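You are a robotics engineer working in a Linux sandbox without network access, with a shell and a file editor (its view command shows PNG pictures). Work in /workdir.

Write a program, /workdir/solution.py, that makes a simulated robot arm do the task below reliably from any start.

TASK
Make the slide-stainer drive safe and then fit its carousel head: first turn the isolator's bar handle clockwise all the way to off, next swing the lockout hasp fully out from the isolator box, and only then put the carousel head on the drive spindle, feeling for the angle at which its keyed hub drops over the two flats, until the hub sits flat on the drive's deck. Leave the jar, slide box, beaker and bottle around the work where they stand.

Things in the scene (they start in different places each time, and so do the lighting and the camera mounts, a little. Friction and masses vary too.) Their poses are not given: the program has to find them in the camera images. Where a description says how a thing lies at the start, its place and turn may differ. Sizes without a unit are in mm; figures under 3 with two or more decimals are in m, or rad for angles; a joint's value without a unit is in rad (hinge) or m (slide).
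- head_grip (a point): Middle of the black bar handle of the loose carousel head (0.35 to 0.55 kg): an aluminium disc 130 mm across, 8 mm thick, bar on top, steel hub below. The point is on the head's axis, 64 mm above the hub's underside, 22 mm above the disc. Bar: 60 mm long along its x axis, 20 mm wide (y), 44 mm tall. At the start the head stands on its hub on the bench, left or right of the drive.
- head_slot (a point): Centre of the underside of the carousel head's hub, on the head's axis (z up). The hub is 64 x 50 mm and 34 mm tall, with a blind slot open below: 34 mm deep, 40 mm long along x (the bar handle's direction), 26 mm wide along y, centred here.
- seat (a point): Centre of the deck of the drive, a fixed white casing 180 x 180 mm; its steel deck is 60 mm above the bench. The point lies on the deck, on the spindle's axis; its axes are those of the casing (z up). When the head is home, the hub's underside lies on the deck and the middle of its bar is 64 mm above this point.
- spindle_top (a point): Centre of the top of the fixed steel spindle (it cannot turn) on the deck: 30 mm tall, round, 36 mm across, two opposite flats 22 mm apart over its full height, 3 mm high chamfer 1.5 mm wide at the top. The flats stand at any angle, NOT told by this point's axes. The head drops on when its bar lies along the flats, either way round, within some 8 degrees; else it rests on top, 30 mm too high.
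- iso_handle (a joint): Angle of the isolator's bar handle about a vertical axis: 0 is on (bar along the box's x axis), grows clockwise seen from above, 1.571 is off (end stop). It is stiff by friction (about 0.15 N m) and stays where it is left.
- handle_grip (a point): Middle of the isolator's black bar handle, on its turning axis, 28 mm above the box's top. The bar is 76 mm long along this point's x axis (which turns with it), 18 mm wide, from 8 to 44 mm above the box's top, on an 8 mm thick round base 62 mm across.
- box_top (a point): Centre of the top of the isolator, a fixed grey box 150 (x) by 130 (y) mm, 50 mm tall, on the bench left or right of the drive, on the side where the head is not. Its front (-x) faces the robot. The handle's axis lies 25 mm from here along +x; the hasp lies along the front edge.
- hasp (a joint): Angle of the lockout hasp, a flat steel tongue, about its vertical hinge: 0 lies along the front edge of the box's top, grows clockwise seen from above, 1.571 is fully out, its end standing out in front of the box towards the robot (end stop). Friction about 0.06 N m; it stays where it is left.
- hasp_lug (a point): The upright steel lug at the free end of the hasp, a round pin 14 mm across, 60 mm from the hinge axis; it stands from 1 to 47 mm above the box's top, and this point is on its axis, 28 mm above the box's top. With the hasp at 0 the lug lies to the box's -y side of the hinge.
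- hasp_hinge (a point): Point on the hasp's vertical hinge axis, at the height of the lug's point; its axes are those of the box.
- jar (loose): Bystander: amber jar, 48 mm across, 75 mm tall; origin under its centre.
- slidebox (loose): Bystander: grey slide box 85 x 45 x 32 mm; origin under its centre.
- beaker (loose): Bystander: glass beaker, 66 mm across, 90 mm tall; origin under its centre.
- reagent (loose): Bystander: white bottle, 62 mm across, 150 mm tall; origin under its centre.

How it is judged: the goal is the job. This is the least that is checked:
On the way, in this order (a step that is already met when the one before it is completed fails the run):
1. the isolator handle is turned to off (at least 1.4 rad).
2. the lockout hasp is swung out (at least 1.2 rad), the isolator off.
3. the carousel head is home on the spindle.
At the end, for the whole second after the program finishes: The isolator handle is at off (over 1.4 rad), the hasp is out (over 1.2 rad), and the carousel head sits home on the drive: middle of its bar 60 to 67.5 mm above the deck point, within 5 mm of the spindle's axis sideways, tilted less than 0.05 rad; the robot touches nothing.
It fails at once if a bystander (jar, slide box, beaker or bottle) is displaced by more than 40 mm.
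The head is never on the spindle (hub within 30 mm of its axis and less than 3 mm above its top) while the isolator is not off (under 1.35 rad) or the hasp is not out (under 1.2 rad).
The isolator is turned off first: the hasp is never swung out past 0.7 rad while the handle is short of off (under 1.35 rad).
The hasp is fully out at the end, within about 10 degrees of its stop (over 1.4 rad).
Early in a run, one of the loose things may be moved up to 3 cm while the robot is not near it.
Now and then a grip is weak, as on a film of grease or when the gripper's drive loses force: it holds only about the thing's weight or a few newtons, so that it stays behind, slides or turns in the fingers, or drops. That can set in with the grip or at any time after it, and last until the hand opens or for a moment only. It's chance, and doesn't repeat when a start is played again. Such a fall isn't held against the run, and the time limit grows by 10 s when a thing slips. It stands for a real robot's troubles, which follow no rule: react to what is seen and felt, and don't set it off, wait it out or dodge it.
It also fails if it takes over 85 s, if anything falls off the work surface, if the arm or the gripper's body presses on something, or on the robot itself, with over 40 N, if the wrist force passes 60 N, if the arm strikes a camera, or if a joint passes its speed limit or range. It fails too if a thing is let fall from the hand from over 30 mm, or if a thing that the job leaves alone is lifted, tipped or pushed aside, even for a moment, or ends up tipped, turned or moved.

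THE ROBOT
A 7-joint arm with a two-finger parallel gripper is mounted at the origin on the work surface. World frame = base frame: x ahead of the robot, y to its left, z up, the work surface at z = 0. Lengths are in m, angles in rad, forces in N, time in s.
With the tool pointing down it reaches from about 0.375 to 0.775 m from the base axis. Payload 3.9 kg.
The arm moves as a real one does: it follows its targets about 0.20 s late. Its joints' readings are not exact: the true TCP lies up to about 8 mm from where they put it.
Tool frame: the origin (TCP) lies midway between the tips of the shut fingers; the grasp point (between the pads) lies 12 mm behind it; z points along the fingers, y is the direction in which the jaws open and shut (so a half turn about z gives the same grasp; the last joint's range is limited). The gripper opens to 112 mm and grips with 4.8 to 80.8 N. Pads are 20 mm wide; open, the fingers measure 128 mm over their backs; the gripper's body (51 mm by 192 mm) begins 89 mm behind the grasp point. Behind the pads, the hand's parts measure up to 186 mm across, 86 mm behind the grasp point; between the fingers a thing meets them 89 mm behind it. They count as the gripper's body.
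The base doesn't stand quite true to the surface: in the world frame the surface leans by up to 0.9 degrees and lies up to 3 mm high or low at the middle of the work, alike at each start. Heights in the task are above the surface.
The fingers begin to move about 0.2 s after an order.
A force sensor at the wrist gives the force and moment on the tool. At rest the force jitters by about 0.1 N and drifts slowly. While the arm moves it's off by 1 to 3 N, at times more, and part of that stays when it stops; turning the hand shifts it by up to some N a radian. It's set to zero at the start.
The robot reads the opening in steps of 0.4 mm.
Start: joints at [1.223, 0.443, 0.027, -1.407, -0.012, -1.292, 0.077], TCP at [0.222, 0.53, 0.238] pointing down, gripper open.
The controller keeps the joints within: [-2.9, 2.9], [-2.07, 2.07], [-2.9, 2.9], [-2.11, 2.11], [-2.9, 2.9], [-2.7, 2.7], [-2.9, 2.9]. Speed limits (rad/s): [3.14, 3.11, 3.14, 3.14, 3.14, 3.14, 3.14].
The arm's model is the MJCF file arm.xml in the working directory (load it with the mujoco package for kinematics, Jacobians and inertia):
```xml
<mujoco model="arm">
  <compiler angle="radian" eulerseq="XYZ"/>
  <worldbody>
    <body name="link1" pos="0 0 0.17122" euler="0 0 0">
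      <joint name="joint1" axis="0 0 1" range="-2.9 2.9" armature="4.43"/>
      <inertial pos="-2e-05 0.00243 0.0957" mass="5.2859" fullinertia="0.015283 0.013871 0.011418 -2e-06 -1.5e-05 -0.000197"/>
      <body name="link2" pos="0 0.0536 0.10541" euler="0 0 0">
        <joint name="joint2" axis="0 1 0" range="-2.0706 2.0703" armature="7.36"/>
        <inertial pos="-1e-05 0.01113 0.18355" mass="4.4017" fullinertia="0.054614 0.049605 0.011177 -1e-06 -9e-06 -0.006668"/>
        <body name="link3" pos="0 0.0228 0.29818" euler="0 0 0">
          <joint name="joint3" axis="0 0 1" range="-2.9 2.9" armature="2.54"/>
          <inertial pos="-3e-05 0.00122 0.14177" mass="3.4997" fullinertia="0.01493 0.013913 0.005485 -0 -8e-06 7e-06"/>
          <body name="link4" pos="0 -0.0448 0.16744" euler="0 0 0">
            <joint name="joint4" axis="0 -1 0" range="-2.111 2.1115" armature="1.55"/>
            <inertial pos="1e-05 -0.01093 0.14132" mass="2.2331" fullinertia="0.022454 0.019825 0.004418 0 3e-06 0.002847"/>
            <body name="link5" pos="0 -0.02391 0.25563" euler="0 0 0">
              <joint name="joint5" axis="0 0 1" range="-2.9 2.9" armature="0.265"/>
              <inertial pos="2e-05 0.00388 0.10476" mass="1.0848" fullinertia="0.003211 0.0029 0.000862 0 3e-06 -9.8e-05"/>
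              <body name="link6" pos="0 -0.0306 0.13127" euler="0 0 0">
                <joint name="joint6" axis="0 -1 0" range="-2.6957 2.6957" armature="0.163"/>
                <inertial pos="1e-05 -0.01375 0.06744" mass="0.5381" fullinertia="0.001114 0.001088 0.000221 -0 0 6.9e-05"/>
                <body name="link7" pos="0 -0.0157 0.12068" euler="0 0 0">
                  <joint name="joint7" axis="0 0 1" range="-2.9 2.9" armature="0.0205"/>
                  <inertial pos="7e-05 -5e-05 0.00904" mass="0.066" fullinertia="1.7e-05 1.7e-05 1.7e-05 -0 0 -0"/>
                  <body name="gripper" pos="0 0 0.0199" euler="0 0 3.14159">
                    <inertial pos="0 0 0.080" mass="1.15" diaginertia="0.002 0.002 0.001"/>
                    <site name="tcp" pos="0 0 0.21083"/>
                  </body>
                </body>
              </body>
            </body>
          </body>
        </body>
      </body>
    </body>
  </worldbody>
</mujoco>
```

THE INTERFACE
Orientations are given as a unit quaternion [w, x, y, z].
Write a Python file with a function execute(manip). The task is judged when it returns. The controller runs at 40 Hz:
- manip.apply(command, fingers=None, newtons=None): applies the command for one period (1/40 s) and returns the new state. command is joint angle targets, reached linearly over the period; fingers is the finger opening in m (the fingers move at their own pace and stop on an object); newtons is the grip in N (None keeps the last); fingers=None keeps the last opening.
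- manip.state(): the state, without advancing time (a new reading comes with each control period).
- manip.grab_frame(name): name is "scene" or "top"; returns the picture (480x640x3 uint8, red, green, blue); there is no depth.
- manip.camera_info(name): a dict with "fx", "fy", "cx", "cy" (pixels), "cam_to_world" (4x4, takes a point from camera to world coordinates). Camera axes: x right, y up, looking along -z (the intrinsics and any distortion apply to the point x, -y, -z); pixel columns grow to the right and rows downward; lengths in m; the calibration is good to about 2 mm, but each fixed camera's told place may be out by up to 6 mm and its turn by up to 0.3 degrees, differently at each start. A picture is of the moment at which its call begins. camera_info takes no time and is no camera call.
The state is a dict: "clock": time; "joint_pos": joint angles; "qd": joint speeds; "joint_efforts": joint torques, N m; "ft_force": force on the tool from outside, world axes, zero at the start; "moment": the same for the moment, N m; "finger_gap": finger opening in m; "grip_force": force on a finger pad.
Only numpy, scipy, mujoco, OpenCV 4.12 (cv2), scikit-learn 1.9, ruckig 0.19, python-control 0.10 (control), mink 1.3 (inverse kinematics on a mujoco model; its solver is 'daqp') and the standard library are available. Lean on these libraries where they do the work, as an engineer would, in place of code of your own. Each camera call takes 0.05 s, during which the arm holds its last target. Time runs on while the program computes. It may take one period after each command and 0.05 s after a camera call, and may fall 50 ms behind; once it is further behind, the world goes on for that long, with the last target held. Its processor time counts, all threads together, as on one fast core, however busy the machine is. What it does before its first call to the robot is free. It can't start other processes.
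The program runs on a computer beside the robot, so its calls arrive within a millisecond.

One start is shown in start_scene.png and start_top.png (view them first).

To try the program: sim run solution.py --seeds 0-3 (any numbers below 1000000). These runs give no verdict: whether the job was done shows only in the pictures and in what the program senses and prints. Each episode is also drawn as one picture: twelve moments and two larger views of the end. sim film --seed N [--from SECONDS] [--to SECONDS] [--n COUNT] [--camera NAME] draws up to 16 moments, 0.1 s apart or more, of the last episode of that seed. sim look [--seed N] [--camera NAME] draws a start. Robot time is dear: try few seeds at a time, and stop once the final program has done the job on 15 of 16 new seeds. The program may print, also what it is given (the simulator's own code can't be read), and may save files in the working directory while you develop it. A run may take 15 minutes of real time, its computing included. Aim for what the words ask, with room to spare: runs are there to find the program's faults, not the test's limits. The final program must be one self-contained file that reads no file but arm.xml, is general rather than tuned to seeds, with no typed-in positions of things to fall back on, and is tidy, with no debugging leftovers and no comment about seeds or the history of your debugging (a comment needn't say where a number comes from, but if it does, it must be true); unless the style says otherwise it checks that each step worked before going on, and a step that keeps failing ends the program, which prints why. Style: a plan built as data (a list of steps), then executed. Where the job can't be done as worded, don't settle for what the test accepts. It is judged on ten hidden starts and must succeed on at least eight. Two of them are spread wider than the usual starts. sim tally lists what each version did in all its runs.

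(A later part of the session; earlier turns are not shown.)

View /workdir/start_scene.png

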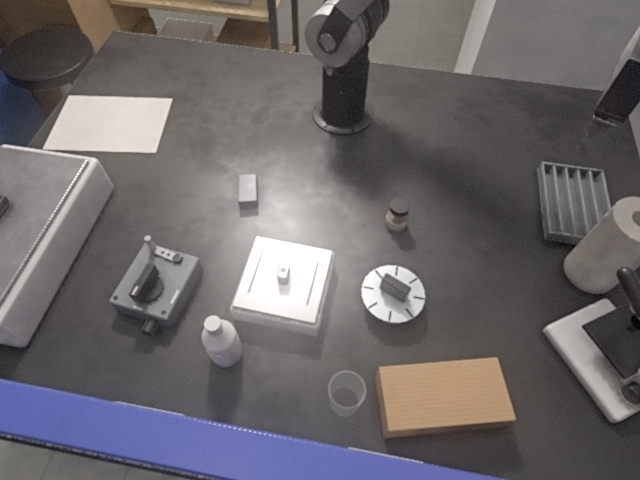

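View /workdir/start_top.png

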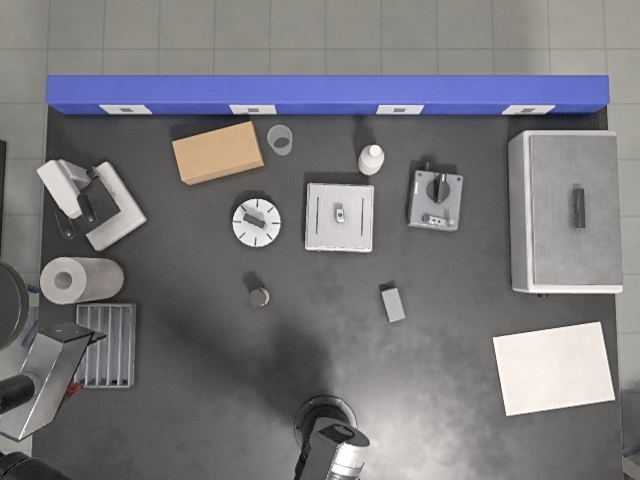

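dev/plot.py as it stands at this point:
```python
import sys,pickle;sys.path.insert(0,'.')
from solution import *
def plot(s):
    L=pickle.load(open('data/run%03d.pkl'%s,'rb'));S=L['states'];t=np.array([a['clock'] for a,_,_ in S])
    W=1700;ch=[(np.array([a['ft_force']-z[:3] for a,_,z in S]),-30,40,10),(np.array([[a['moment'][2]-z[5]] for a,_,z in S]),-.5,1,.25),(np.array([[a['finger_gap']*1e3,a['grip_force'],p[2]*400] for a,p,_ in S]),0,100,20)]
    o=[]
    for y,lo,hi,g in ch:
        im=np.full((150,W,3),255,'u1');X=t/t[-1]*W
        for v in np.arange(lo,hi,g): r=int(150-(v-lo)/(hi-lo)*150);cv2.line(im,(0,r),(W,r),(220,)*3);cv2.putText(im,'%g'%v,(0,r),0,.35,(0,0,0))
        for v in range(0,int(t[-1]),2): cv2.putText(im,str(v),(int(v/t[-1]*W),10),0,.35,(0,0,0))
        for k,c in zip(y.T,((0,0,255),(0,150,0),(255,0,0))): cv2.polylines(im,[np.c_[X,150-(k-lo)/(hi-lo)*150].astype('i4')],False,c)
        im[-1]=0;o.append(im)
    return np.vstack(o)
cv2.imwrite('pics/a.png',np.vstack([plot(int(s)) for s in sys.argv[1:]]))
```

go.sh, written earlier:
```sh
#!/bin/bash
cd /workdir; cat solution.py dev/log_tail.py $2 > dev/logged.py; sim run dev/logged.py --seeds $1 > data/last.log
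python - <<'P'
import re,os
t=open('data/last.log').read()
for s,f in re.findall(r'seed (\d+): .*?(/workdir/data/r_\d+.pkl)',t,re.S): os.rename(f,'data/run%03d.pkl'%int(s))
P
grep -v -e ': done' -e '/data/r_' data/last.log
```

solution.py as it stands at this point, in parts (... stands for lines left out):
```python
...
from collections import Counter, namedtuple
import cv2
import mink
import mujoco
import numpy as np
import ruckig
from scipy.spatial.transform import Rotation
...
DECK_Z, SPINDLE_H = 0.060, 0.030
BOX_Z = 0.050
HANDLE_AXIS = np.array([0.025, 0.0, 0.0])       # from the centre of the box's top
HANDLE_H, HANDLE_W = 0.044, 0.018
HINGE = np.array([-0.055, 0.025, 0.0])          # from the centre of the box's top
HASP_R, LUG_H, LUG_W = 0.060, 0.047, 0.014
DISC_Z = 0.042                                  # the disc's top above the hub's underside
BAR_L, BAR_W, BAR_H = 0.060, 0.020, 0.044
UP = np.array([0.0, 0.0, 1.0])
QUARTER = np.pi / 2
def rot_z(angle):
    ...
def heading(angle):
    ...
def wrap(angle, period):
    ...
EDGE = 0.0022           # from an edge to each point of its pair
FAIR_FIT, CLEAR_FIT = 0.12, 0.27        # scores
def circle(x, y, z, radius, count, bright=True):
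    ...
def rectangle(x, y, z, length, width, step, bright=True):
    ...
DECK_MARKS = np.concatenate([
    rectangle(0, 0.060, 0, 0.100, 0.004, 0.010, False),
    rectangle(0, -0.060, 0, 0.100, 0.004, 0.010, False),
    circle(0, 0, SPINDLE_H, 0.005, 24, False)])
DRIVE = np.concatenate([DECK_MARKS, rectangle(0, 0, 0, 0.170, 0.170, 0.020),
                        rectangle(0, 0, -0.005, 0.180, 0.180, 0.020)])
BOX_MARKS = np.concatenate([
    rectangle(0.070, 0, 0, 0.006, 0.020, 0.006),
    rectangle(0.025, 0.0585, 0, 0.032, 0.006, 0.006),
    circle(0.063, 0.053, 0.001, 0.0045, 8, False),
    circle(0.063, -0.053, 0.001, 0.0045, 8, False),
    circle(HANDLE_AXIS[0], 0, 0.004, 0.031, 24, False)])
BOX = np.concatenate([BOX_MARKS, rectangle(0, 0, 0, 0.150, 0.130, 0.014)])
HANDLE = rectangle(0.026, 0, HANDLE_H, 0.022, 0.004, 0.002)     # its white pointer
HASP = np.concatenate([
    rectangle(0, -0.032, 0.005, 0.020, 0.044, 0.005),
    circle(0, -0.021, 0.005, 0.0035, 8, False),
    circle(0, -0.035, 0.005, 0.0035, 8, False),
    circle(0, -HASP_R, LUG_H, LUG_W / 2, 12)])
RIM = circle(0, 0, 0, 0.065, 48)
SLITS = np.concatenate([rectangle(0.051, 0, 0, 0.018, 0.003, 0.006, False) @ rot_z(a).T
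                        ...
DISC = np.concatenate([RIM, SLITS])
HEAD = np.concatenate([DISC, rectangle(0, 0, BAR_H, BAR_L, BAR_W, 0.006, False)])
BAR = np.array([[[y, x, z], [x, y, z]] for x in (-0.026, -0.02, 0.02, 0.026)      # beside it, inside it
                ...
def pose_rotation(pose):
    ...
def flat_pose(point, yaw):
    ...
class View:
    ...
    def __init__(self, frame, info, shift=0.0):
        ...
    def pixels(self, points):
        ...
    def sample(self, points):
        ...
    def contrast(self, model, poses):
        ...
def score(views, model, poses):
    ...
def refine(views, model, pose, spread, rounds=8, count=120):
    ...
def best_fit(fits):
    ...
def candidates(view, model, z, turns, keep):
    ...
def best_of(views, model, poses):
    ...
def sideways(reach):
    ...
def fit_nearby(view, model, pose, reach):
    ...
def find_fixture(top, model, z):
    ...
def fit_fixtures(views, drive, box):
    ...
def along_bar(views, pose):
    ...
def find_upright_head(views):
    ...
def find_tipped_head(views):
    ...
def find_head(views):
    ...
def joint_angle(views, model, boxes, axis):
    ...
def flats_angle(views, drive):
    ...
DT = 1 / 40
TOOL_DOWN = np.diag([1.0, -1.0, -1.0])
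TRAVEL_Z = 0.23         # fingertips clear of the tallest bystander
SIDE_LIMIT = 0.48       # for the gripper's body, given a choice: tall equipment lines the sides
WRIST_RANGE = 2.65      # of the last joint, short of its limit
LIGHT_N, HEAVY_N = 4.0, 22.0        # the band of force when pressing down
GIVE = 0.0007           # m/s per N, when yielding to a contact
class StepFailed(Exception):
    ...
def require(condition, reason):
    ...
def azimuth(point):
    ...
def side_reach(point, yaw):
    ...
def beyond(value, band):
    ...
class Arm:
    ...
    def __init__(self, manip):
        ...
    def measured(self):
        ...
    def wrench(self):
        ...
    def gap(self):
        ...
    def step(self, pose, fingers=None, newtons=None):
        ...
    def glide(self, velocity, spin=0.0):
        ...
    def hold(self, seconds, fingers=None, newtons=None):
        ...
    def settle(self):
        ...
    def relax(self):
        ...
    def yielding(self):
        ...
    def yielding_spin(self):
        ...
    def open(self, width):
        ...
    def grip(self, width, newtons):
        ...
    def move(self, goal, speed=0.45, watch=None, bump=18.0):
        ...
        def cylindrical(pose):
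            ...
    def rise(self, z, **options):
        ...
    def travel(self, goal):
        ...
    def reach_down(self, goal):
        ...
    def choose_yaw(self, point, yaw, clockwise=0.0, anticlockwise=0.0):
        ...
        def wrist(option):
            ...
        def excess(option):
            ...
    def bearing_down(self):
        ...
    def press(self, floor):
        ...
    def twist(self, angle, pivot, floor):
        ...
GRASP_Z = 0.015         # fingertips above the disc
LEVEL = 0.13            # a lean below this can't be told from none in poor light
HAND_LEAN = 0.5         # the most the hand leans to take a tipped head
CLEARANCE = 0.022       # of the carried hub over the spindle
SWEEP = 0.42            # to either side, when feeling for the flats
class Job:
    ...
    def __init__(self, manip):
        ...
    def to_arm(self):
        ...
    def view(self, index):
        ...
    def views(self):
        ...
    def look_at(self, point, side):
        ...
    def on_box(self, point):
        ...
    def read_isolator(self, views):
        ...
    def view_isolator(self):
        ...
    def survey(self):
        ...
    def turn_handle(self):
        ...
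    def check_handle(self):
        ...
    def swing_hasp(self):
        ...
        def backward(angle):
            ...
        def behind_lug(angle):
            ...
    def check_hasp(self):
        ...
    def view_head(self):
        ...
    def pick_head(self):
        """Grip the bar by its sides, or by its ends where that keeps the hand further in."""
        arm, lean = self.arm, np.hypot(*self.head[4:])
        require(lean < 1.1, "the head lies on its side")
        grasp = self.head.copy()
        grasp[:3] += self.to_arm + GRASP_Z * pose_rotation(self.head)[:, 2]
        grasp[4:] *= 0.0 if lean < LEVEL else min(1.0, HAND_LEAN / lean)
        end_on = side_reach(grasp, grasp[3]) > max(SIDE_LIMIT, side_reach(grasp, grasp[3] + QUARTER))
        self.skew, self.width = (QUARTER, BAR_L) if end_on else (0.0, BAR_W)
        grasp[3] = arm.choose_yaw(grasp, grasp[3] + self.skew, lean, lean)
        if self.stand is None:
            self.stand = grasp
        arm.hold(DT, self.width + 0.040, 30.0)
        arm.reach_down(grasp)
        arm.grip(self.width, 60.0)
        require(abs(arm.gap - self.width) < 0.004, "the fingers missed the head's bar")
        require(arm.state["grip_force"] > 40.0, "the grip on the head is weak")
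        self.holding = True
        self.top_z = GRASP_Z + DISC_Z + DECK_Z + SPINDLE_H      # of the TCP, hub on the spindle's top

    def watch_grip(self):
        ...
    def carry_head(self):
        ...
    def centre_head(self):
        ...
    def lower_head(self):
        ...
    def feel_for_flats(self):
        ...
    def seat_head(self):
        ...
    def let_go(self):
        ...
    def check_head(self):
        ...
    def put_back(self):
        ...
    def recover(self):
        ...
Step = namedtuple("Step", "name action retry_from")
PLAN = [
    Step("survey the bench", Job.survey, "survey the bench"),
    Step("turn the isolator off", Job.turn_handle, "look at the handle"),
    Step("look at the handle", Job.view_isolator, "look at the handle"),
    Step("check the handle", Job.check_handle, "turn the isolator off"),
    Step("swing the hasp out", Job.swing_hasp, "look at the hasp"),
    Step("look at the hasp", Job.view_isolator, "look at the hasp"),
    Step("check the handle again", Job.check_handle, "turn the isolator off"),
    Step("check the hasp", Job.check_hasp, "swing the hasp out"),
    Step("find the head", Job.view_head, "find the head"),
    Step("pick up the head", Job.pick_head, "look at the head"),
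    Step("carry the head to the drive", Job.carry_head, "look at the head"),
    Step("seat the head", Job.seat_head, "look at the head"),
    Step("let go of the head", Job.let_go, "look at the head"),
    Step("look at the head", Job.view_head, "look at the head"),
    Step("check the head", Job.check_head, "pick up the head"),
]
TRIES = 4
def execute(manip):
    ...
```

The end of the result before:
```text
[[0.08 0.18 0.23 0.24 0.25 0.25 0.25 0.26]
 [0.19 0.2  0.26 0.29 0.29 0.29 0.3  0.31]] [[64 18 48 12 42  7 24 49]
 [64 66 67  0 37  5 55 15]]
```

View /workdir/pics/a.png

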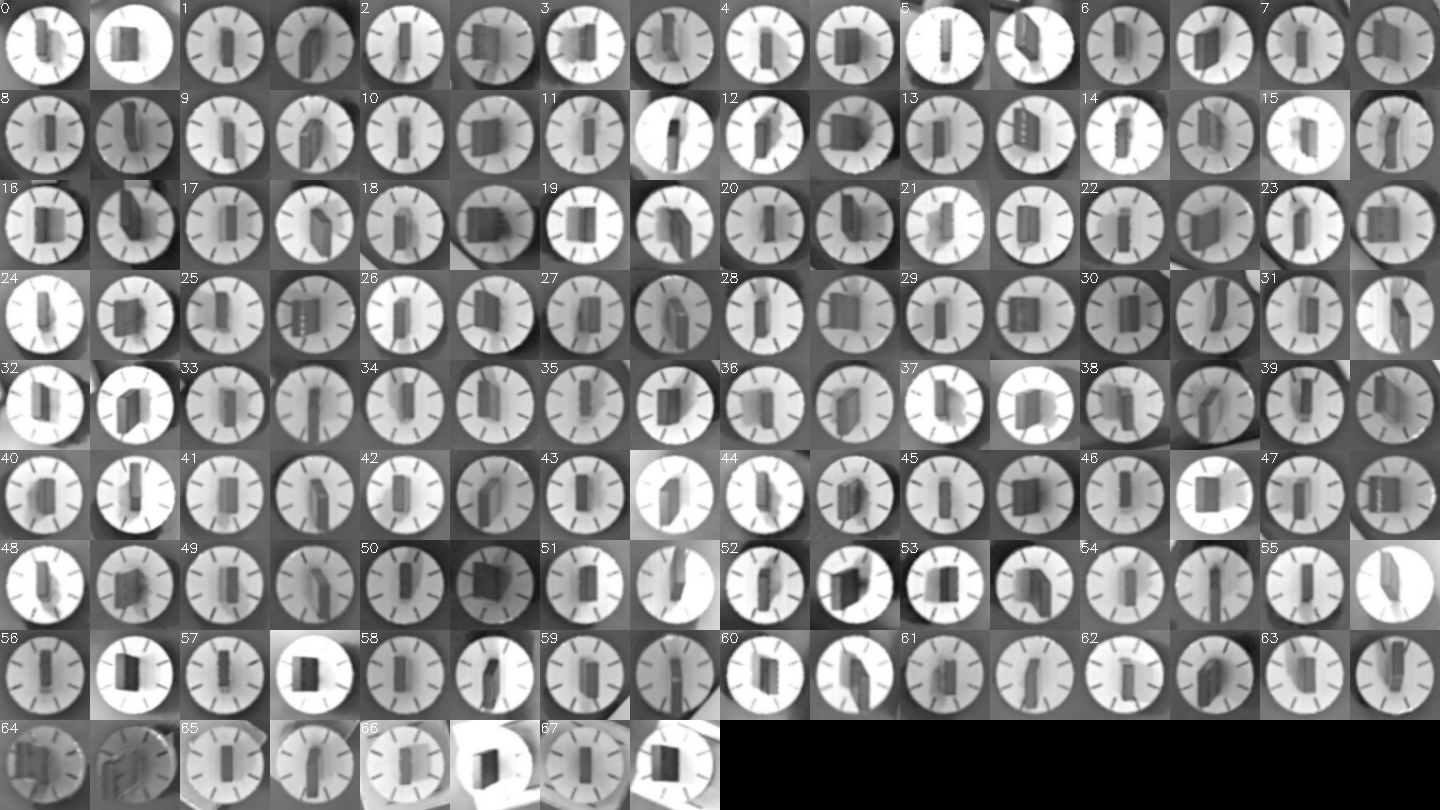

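```bash
cd /workdir; dev/go.sh 22,27,30,32; sim tally | tail -2; python dev/plot.py 22 27 32
```

View /workdir/pics/a.png

```text
seed 22: ran (67.32 s, 0.87 s of it while the program computed)
  peaks (forces smoothed over 0.04 s; joint_speed as a share of its limit): {'wrist_N': 23.44, 'joint_speed': 0.36}
  printed:
          .read_isolator 0.0 handle 0.01 hasp 0.05 to_arm [0. 0. 0.]
          .read_isolator 12.9 handle 1.55 hasp 0.05 to_arm [-0.701  6.018  0.   ]
          .read_isolator 24.1 handle 1.55 hasp 1.56 to_arm [-0.701  6.018  0.   ]
          .head [ 0.549 -0.406  0.04   1.963 -0.018 -0.001] 0.35 rel [  58.707 -461.279  -61.806] dyaw 0.85
     32.5 s  pick up the head: the grip on the head is weak
          .head [ 0.541 -0.41   0.039  1.951 -0.017  0.001] 0.36 rel [  50.247 -464.963  -62.627] dyaw 0.83
     36.4 s  check the head: the head isn't sitting home on the deck
     43.6 s  pick up the head: the grip on the head is weak
          .head [ 0.532 -0.413  0.04   1.944 -0.022 -0.008] 0.36 rel [  41.771 -468.374  -62.302] dyaw 0.83
     47.5 s  check the head: the head isn't sitting home on the deck
          .inhand [-3.409 -4.13   0.     0.001  0.     0.   ] 0.19
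          .lean [ 0.055 -0.025] 0.20
          .lower_head 63.0 z-nom 4.7 top 30.0 W [-2.748  3.3   19.671  0.195  0.751 -0.098]
          .head [0.489 0.056 0.101 1.097 0.005 0.001] 0.30 rel [-1.227  0.406 -1.463] dyaw -0.02
    The isolator is off, the hasp is out and the head is home.
seed 27: ran (45.63 s, 0.56 s of it while the program computed)
  peaks (forces smoothed over 0.04 s; joint_speed as a share of its limit): {'wrist_N': 32.25, 'joint_speed': 0.31}
  printed:
          .read_isolator 0.0 handle 0.04 hasp 0.13 to_arm [0. 0. 0.]
          .read_isolator 13.4 handle 1.56 hasp 0.13 to_arm [-8.263  7.505  0.   ]
          .read_isolator 24.7 handle 1.56 hasp 1.56 to_arm [-8.263  7.505  0.   ]
          .head [ 0.615 -0.396  0.045  0.38  -0.031 -0.021] 0.31 rel [ 187.013 -412.641  -57.256] dyaw 1.39
          .inhand [ 3.367  5.984 -0.     0.008  0.     0.   ] 0.27
          .lean [0.026 0.005] 0.28
          .lower_head 41.3 z-nom 0.8 top 30.0 W [-3.789  0.452 21.175 -0.159  0.508 -0.04 ]
          .head [ 0.428  0.017  0.101  2.128 -0.003 -0.004] 0.28 rel [ 0.17   0.294 -0.974] dyaw -0.00
    The isolator is off, the hasp is out and the head is home.
seed 30: ran (50.12 s, 0.57 s of it while the program computed)
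  peaks (forces smoothed over 0.04 s; joint_speed as a share of its limit): {'wrist_N': 24.15, 'joint_speed': 0.58}
  printed:
          .read_isolator 0.0 handle 0.12 hasp 0.09 to_arm [0. 0. 0.]
          .read_isolator 13.9 handle 1.57 hasp 0.09 to_arm [7.041 3.741 0.   ]
          .read_isolator 25.1 handle 1.57 hasp 1.56 to_arm [7.041 3.741 0.   ]
          .head [0.488 0.444 0.036 2.873 0.012 0.005] 0.42 rel [ 20.861 528.288 -66.092] dyaw 1.02
          .inhand [-0.299 -1.204 -0.    -0.004  0.     0.   ] 0.30
          .lean [-0.003  0.023] 0.30
          .lower_head 40.9 z-nom 21.9 top 21.9 W [-2.455  1.902 19.318  0.62   0.928 -0.021]
          .inhand [ 4.634  1.934 -0.    -0.005  0.     0.   ] 0.29
          .lean [-0.016  0.026] 0.30
          .lower_head 45.7 z-nom -6.6 top 21.9 W [-3.906  1.155 20.72  -0.192  0.58  -0.054]
          .head [ 0.468 -0.085  0.101  1.85  -0.013  0.009] 0.31 rel [ 0.286 -0.334 -1.311] dyaw 0.00
    The isolator is off, the hasp is out and the head is home.
seed 32: ran (46.98 s, 0.58 s of it while the program computed)
  peaks (forces smoothed over 0.04 s; joint_speed as a share of its limit): {'wrist_N': 22.62, 'joint_speed': 0.35}
  printed:
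          .read_isolator 0.0 handle 0.03 hasp 0.01 to_arm [0. 0. 0.]
          .read_isolator 14.8 handle 1.59 hasp 0.01 to_arm [7.084 1.821 0.   ]
          .read_isolator 26.1 handle 1.59 hasp 1.58 to_arm [7.084 1.821 0.   ]
          .head [0.586 0.434 0.041 0.245 0.033 0.016] 0.34 rel [142.679 346.579 -60.667] dyaw -0.30
          .inhand [0.538 3.35  0.    0.002 0.    0.   ] 0.24
          .lean [0.023 0.038] 0.26
          .lower_head 42.6 z-nom -3.5 top 30.0 W [-6.096  1.192 25.496  0.197  1.109  0.007]
          .head [0.445 0.087 0.1   0.536 0.008 0.018] 0.34 rel [ 2.047  0.369 -2.002] dyaw -0.01
    The isolator is off, the hasp is out and the head is home.
seed 22 drawn, picture: /workdir/pics/film_100_22.png
seed 27 drawn, picture: /workdir/pics/film_100_27.png
seed 30 drawn, picture: /workdir/pics/film_100_30.png
seed 32 drawn, picture: /workdir/pics/film_100_32.png
4 run
version 12, dev/logged.py: 4 runs, on seeds 22,27,30,32; peak wrist force 32 N, highest fall 0 mm, largest shift of a thing to be left alone 0 mm
The program as it stands hasn't run.
```

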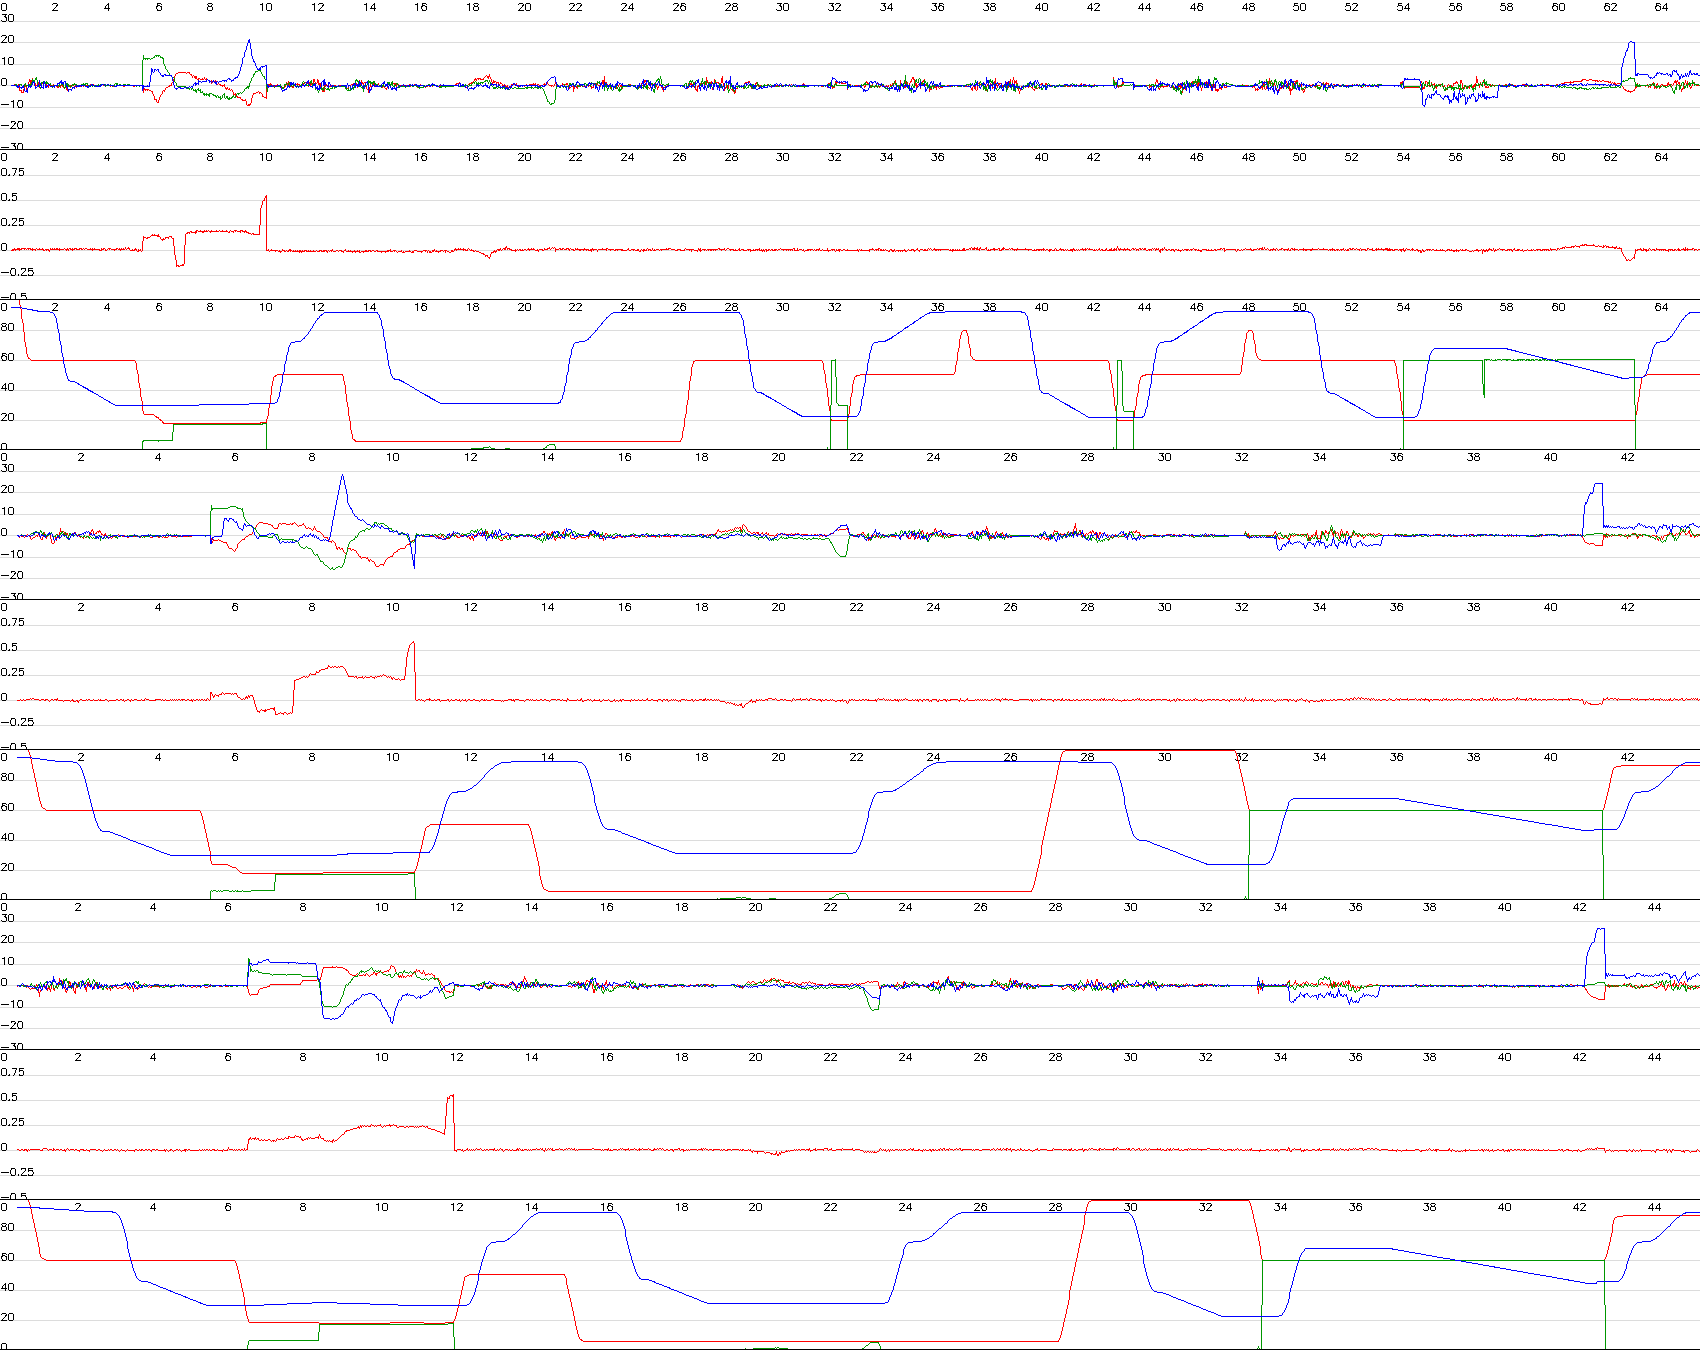

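```bash
cd /workdir; python - <<'E'
s=open('solution.py').read()
a='''        arm.grip(self.width, 60.0)
        require(abs(arm.gap - self.width) < 0.004, "the fingers missed the head's bar")
        require(arm.state["grip_force"] > 40.0, "the grip on the head is weak")
'''
assert a in s
s=s.replace(a,'''        for _ in range(3):
            arm.grip(self.width, 60.0)
            require(abs(arm.gap - self.width) < 0.004, "the fingers missed the head's bar")
            if arm.state["grip_force"] > 40.0:
                break
            print("The grip on the head is weak; taking hold again.")
            arm.open(self.width + 0.030)
        else:
            raise StepFailed("the grip on the head stays weak")
''')
open('solution.py','w').write(s)
E
awk 'length>105' solution.py; sed -n '/def pick_head/,$p' solution.py
sim run solution.py --seeds 2000-2007 > data/f1.log; grep -v -e ': done' -e drawn -e printed data/f1.log; sim tally | tail -1
```

```text
            fits.append(refine(views, HEAD, along_bar(views, pose), [0.002, 0.002, 0.003, 0.04, 0, 0], 6))
    def pick_head(self):
        """Grip the bar by its sides, or by its ends where that keeps the hand further in."""
        arm, lean = self.arm, np.hypot(*self.head[4:])
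        require(lean < 1.1, "the head lies on its side")
        grasp = self.head.copy()
        grasp[:3] += self.to_arm + GRASP_Z * pose_rotation(self.head)[:, 2]
        grasp[4:] *= 0.0 if lean < LEVEL else min(1.0, HAND_LEAN / lean)
        end_on = side_reach(grasp, grasp[3]) > max(SIDE_LIMIT, side_reach(grasp, grasp[3] + QUARTER))
        self.skew, self.width = (QUARTER, BAR_L) if end_on else (0.0, BAR_W)
        grasp[3] = arm.choose_yaw(grasp, grasp[3] + self.skew, lean, lean)
        if self.stand is None:
            self.stand = grasp
        arm.hold(DT, self.width + 0.040, 30.0)
        arm.reach_down(grasp)
        for _ in range(3):
            arm.grip(self.width, 60.0)
            require(abs(arm.gap - self.width) < 0.004, "the fingers missed the head's bar")
            if arm.state["grip_force"] > 40.0:
                break
            print("The grip on the head is weak; taking hold again.")
            arm.open(self.width + 0.030)
        else:
            raise StepFailed("the grip on the head stays weak")
        self.holding = True
        self.top_z = GRASP_Z + DISC_Z + DECK_Z + SPINDLE_H      # of the TCP, hub on the spindle's top

    def watch_grip(self):
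        if self.arm.gap < BAR_W - 0.006:
            self.holding = False
            raise StepFailed("the head slipped out of the fingers")
        require(abs(self.arm.gap - self.width) < 0.006, "the head has turned in the fingers")

    def carry_head(self):
        arm = self.arm
        place = np.r_[(self.drive[:3] + self.to_arm)[:2], self.top_z + CLEARANCE]
        yaw = arm.choose_yaw(place, self.flats + self.skew, SWEEP, SWEEP)
        arm.rise(place[2], speed=0.25, watch=self.watch_grip)
        arm.move(flat_pose(place, yaw), 0.3, self.watch_grip)

    def centre_head(self):
        """Shift the held head onto the spindle's axis, as the scene camera sees the two."""
        arm = self.arm
        arm.settle()
        self.watch_grip()
        point, yaw = arm.measured()
        wanted = self.drive[:3] + (SPINDLE_H + DISC_Z + point[2] - self.top_z) * UP
        view = self.view(1)
        seen, _ = fit_nearby(view, DISC, flat_pose(wanted, yaw), 0.020)
        leaning, quality = refine([view], DISC, seen, [0.001, 0.001, 0, 0.02, 0.06, 0.06], 12)
        require(quality > FAIR_FIT / 2, "the head can't be made out in the hand")
        require(np.hypot(*leaning[4:]) < LEVEL, "the head hangs askew in the fingers")
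        self.pivot = (seen[:3] + self.to_arm - point) @ heading(yaw)
        arm.move(np.r_[(point + wanted - seen[:3])[:2], arm.pose[2:]], 0.05, self.watch_grip)

    def lower_head(self):
        """Lower the head until it is carried; True if it has gone down over the spindle."""
        arm = self.arm
        arm.press(self.top_z - SPINDLE_H - 0.015)
        self.watch_grip()
        z = arm.measured()[0][2]
        if z < self.top_z - 0.55 * SPINDLE_H:
            return True
        self.top_z = z
        return False

    def feel_for_flats(self):
        """Turn the head to and fro on the spindle's top; True once it has dropped on."""
        floor = self.top_z - 0.004
        sank = any(self.arm.twist(angle, self.pivot, floor) for angle in (SWEEP, -2 * SWEEP))
        self.watch_grip()
        return sank and self.lower_head()

    def seat_head(self):
        """Try the angle at which the flats were seen, then feel around it, then all the rest."""
        arm = self.arm
        self.centre_head()
        if self.lower_head():
            return
        for turn in (0.0, QUARTER, QUARTER / 2, -QUARTER / 2):
            arm.rise(self.top_z + 0.007, speed=0.05)
            yaw = arm.choose_yaw(arm.pose, self.flats + self.skew + turn, SWEEP, SWEEP)
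            arm.move(flat_pose(arm.pose[:3], yaw), watch=self.watch_grip)
            self.centre_head()
            if self.lower_head() or self.feel_for_flats():
                return
        raise StepFailed("the hub won't drop over the spindle")

    def let_go(self):
        self.arm.relax()
        self.arm.open(min(self.arm.gap + 0.030, 0.110))
        self.holding = False

    def check_head(self):
        offset = self.head[:3] - self.drive[:3] - DISC_Z * UP
        require(np.hypot(*offset[:2]) < 0.006 and abs(offset[2]) < 0.008
                and np.hypot(*self.head[4:]) < LEVEL, "the head isn't sitting home on the deck")

    def put_back(self):
        """Stand the held head on the bench where it was first found."""
        arm = self.arm
        yaw = arm.choose_yaw(self.stand, self.stand[3])
        arm.rise(self.top_z + CLEARANCE, speed=0.2)
        arm.move(flat_pose([*self.stand[:2], arm.pose[2]], yaw), 0.3)
        arm.move(flat_pose(self.stand[:3] + 0.03 * UP, yaw), 0.2)
        arm.settle()
        arm.press(self.stand[2] - 0.02)

    def recover(self):
        """After a failure: put down what is held, open the hand and back away upwards."""
        if self.holding:
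            self.put_back()
        self.let_go()
        self.arm.rise(TRAVEL_Z - 0.05)


# A step that fails sends the job back to the step named in `retry_from`.
Step = namedtuple("Step", "name action retry_from")
PLAN = [
    Step("survey the bench", Job.survey, "survey the bench"),
    Step("turn the isolator off", Job.turn_handle, "look at the handle"),
    Step("look at the handle", Job.view_isolator, "look at the handle"),
    Step("check the handle", Job.check_handle, "turn the isolator off"),
    Step("swing the hasp out", Job.swing_hasp, "look at the hasp"),
    Step("look at the hasp", Job.view_isolator, "look at the hasp"),
    Step("check the handle again", Job.check_handle, "turn the isolator off"),
    Step("check the hasp", Job.check_hasp, "swing the hasp out"),
    Step("find the head", Job.view_head, "find the head"),
    Step("pick up the head", Job.pick_head, "look at the head"),
    Step("carry the head to the drive", Job.carry_head, "look at the head"),
    Step("seat the head", Job.seat_head, "look at the head"),
    Step("let go of the head", Job.let_go, "look at the head"),
    Step("look at the head", Job.view_head, "look at the head"),
    Step("check the head", Job.check_head, "pick up the head"),
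]
TRIES = 4


def execute(manip):
    job, failures, index = Job(manip), Counter(), 0
    names = [step.name for step in PLAN]
    while index < len(PLAN):
        step = PLAN[index]
        try:
            step.action(job)
            print(f"{job.arm.state['clock']:5.1f} s  {step.name}: done")
            index += 1
        except StepFailed as reason:
            print(f"{job.arm.state['clock']:5.1f} s  {step.name}: {reason}")
            failures[step.name] += 1
            try:
                job.recover()
            except StepFailed as obstacle:
                print(f"Giving up: can't back away after '{step.name}'; {obstacle}.")
                return
            if failures[step.name] == TRIES:
                print(f"Giving up: '{step.name}' failed {TRIES} times; {reason}.")
                return
            index = names.index(step.retry_from)
    print("The isolator is off, the hasp is out and the head is home.")
seed 2000: ran (46.04 s, 0.52 s of it while the program computed)
  peaks (forces smoothed over 0.04 s; joint_speed as a share of its limit): {'wrist_N': 27.76, 'joint_speed': 0.27}
    The isolator is off, the hasp is out and the head is home.
seed 2001: ran (45.29 s, 0.49 s of it while the program computed)
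  peaks (forces smoothed over 0.04 s; joint_speed as a share of its limit): {'wrist_N': 26.99, 'joint_speed': 0.43}
    The isolator is off, the hasp is out and the head is home.
seed 2002: ran (45.03 s, 0.56 s of it while the program computed)
  peaks (forces smoothed over 0.04 s; joint_speed as a share of its limit): {'wrist_N': 13.64, 'joint_speed': 0.29}
    The isolator is off, the hasp is out and the head is home.
seed 2003: ran (44.18 s, 0.53 s of it while the program computed)
  peaks (forces smoothed over 0.04 s; joint_speed as a share of its limit): {'wrist_N': 18.42, 'joint_speed': 0.55}
    The isolator is off, the hasp is out and the head is home.
seed 2004: ran (46.44 s, 0.77 s of it while the program computed)
  peaks (forces smoothed over 0.04 s; joint_speed as a share of its limit): {'wrist_N': 24.97, 'joint_speed': 0.26}
    The isolator is off, the hasp is out and the head is home.
seed 2005: ran (46.03 s, 0.55 s of it while the program computed)
  peaks (forces smoothed over 0.04 s; joint_speed as a share of its limit): {'wrist_N': 27.04, 'joint_speed': 0.61}
    The isolator is off, the hasp is out and the head is home.
seed 2006: ran (45.88 s, 0.51 s of it while the program computed)
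  peaks (forces smoothed over 0.04 s; joint_speed as a share of its limit): {'wrist_N': 21.64, 'joint_speed': 0.56}
    The isolator is off, the hasp is out and the head is home.
seed 2007: ran (46.21 s, 0.51 s of it while the program computed)
  peaks (forces smoothed over 0.04 s; joint_speed as a share of its limit): {'wrist_N': 22.57, 'joint_speed': 0.26}
    The isolator is off, the hasp is out and the head is home.
8 run
version 13, solution.py as it stands: 8 runs, on seeds 2000-2007; peak wrist force 28 N, highest fall 0 mm, largest shift of a thing to be left alone 0 mm
```

```bash
cd /workdir; sim run solution.py --seeds 2008-2015 > data/f2.log; grep -v -e ': done' -e drawn -e printed data/f2.log; sim tally | tail -1; grep -h -A1 'carry the head to the drive: done' data/f1.log data/f2.log | awk '/carry/{a=$1} /seat/{printf "%.1f ",$1-a}'
python - <<'E'
import cv2,glob,numpy as np
o=[]
for s in range(2000,2016):
    im=cv2.imread(glob.glob('pics/film_*_%d.png'%s)[0])[675+150:675+380,600+70:600+520];cv2.putText(im,str(s),(3,14),0,.5,(0,255,255));o.append(im)
cv2.imwrite('pics/a.png',np.vstack([np.hstack(o[i:i+4]) for i in range(0,16,4)]))
E
```

View /workdir/pics/a.png

```text
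seed 2008: ran (46.91 s, 0.56 s of it while the program computed)
  peaks (forces smoothed over 0.04 s; joint_speed as a share of its limit): {'wrist_N': 24.6, 'joint_speed': 0.59}
    The isolator is off, the hasp is out and the head is home.
seed 2009: ran (46.13 s, 0.53 s of it while the program computed)
  peaks (forces smoothed over 0.04 s; joint_speed as a share of its limit): {'wrist_N': 16.45, 'joint_speed': 0.27}
    The isolator is off, the hasp is out and the head is home.
seed 2010: ran (55.8 s, 0.68 s of it while the program computed)
  peaks (forces smoothed over 0.04 s; joint_speed as a share of its limit): {'wrist_N': 18.53, 'joint_speed': 0.47}
     32.8 s  carry the head to the drive: the head slipped out of the fingers
     36.2 s  check the head: the head isn't sitting home on the deck
    The isolator is off, the hasp is out and the head is home.
seed 2011: ran (44.23 s, 0.78 s of it while the program computed)
  peaks (forces smoothed over 0.04 s; joint_speed as a share of its limit): {'wrist_N': 31.46, 'joint_speed': 0.36}
    The isolator is off, the hasp is out and the head is home.
seed 2012: ran (45.48 s, 0.53 s of it while the program computed)
  peaks (forces smoothed over 0.04 s; joint_speed as a share of its limit): {'wrist_N': 23.65, 'joint_speed': 0.38}
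    The isolator is off, the hasp is out and the head is home.
seed 2013: ran (45.6 s, 0.53 s of it while the program computed)
  peaks (forces smoothed over 0.04 s; joint_speed as a share of its limit): {'wrist_N': 28.17, 'joint_speed': 0.44}
    The isolator is off, the hasp is out and the head is home.
seed 2014: ran (46.18 s, 0.51 s of it while the program computed)
  peaks (forces smoothed over 0.04 s; joint_speed as a share of its limit): {'wrist_N': 24.21, 'joint_speed': 0.56}
    The isolator is off, the hasp is out and the head is home.
seed 2015: ran (48.23 s, 0.73 s of it while the program computed)
  peaks (forces smoothed over 0.04 s; joint_speed as a share of its limit): {'wrist_N': 18.81, 'joint_speed': 0.41}
    The grip on the head is weak; taking hold again.
    The isolator is off, the hasp is out and the head is home.
8 run
version 13, solution.py as it stands: 16 runs, on seeds 2000-2015; peak wrist force 32 N, highest fall 0 mm, largest shift of a thing to be left alone 0 mm
5.8 5.9 5.9 5.7 6.4 6.2 6.0 6.1 5.8 7.7 6.1 5.7 5.9 6.3 6.3 6.3
```

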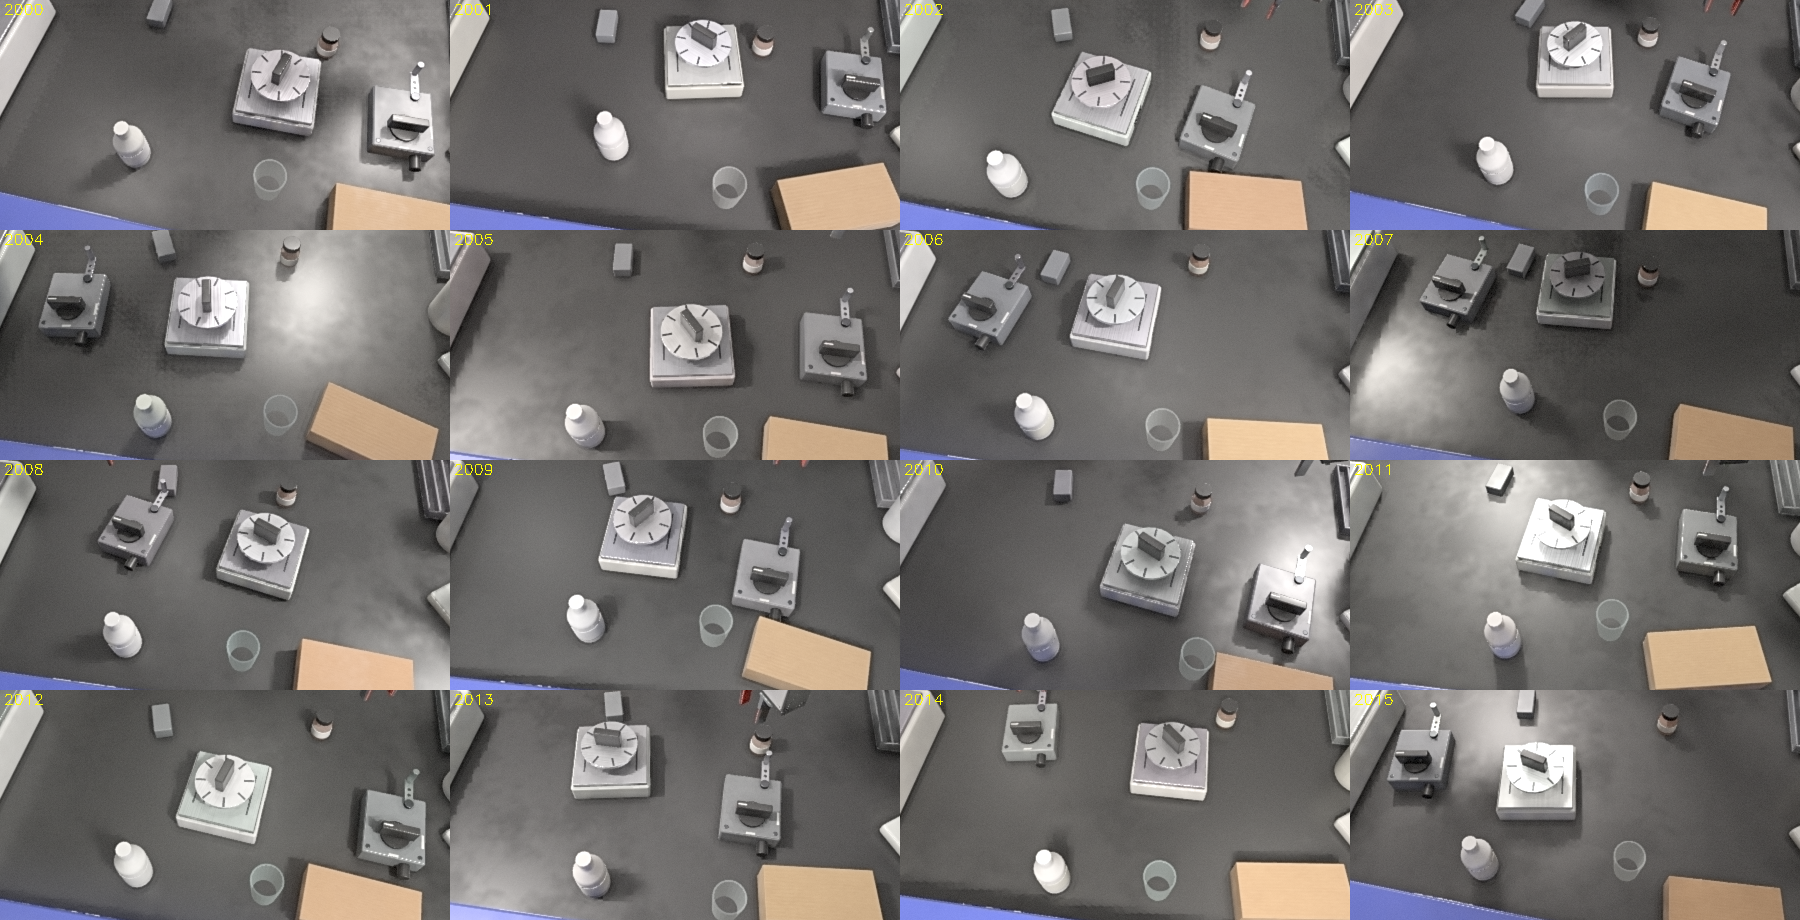

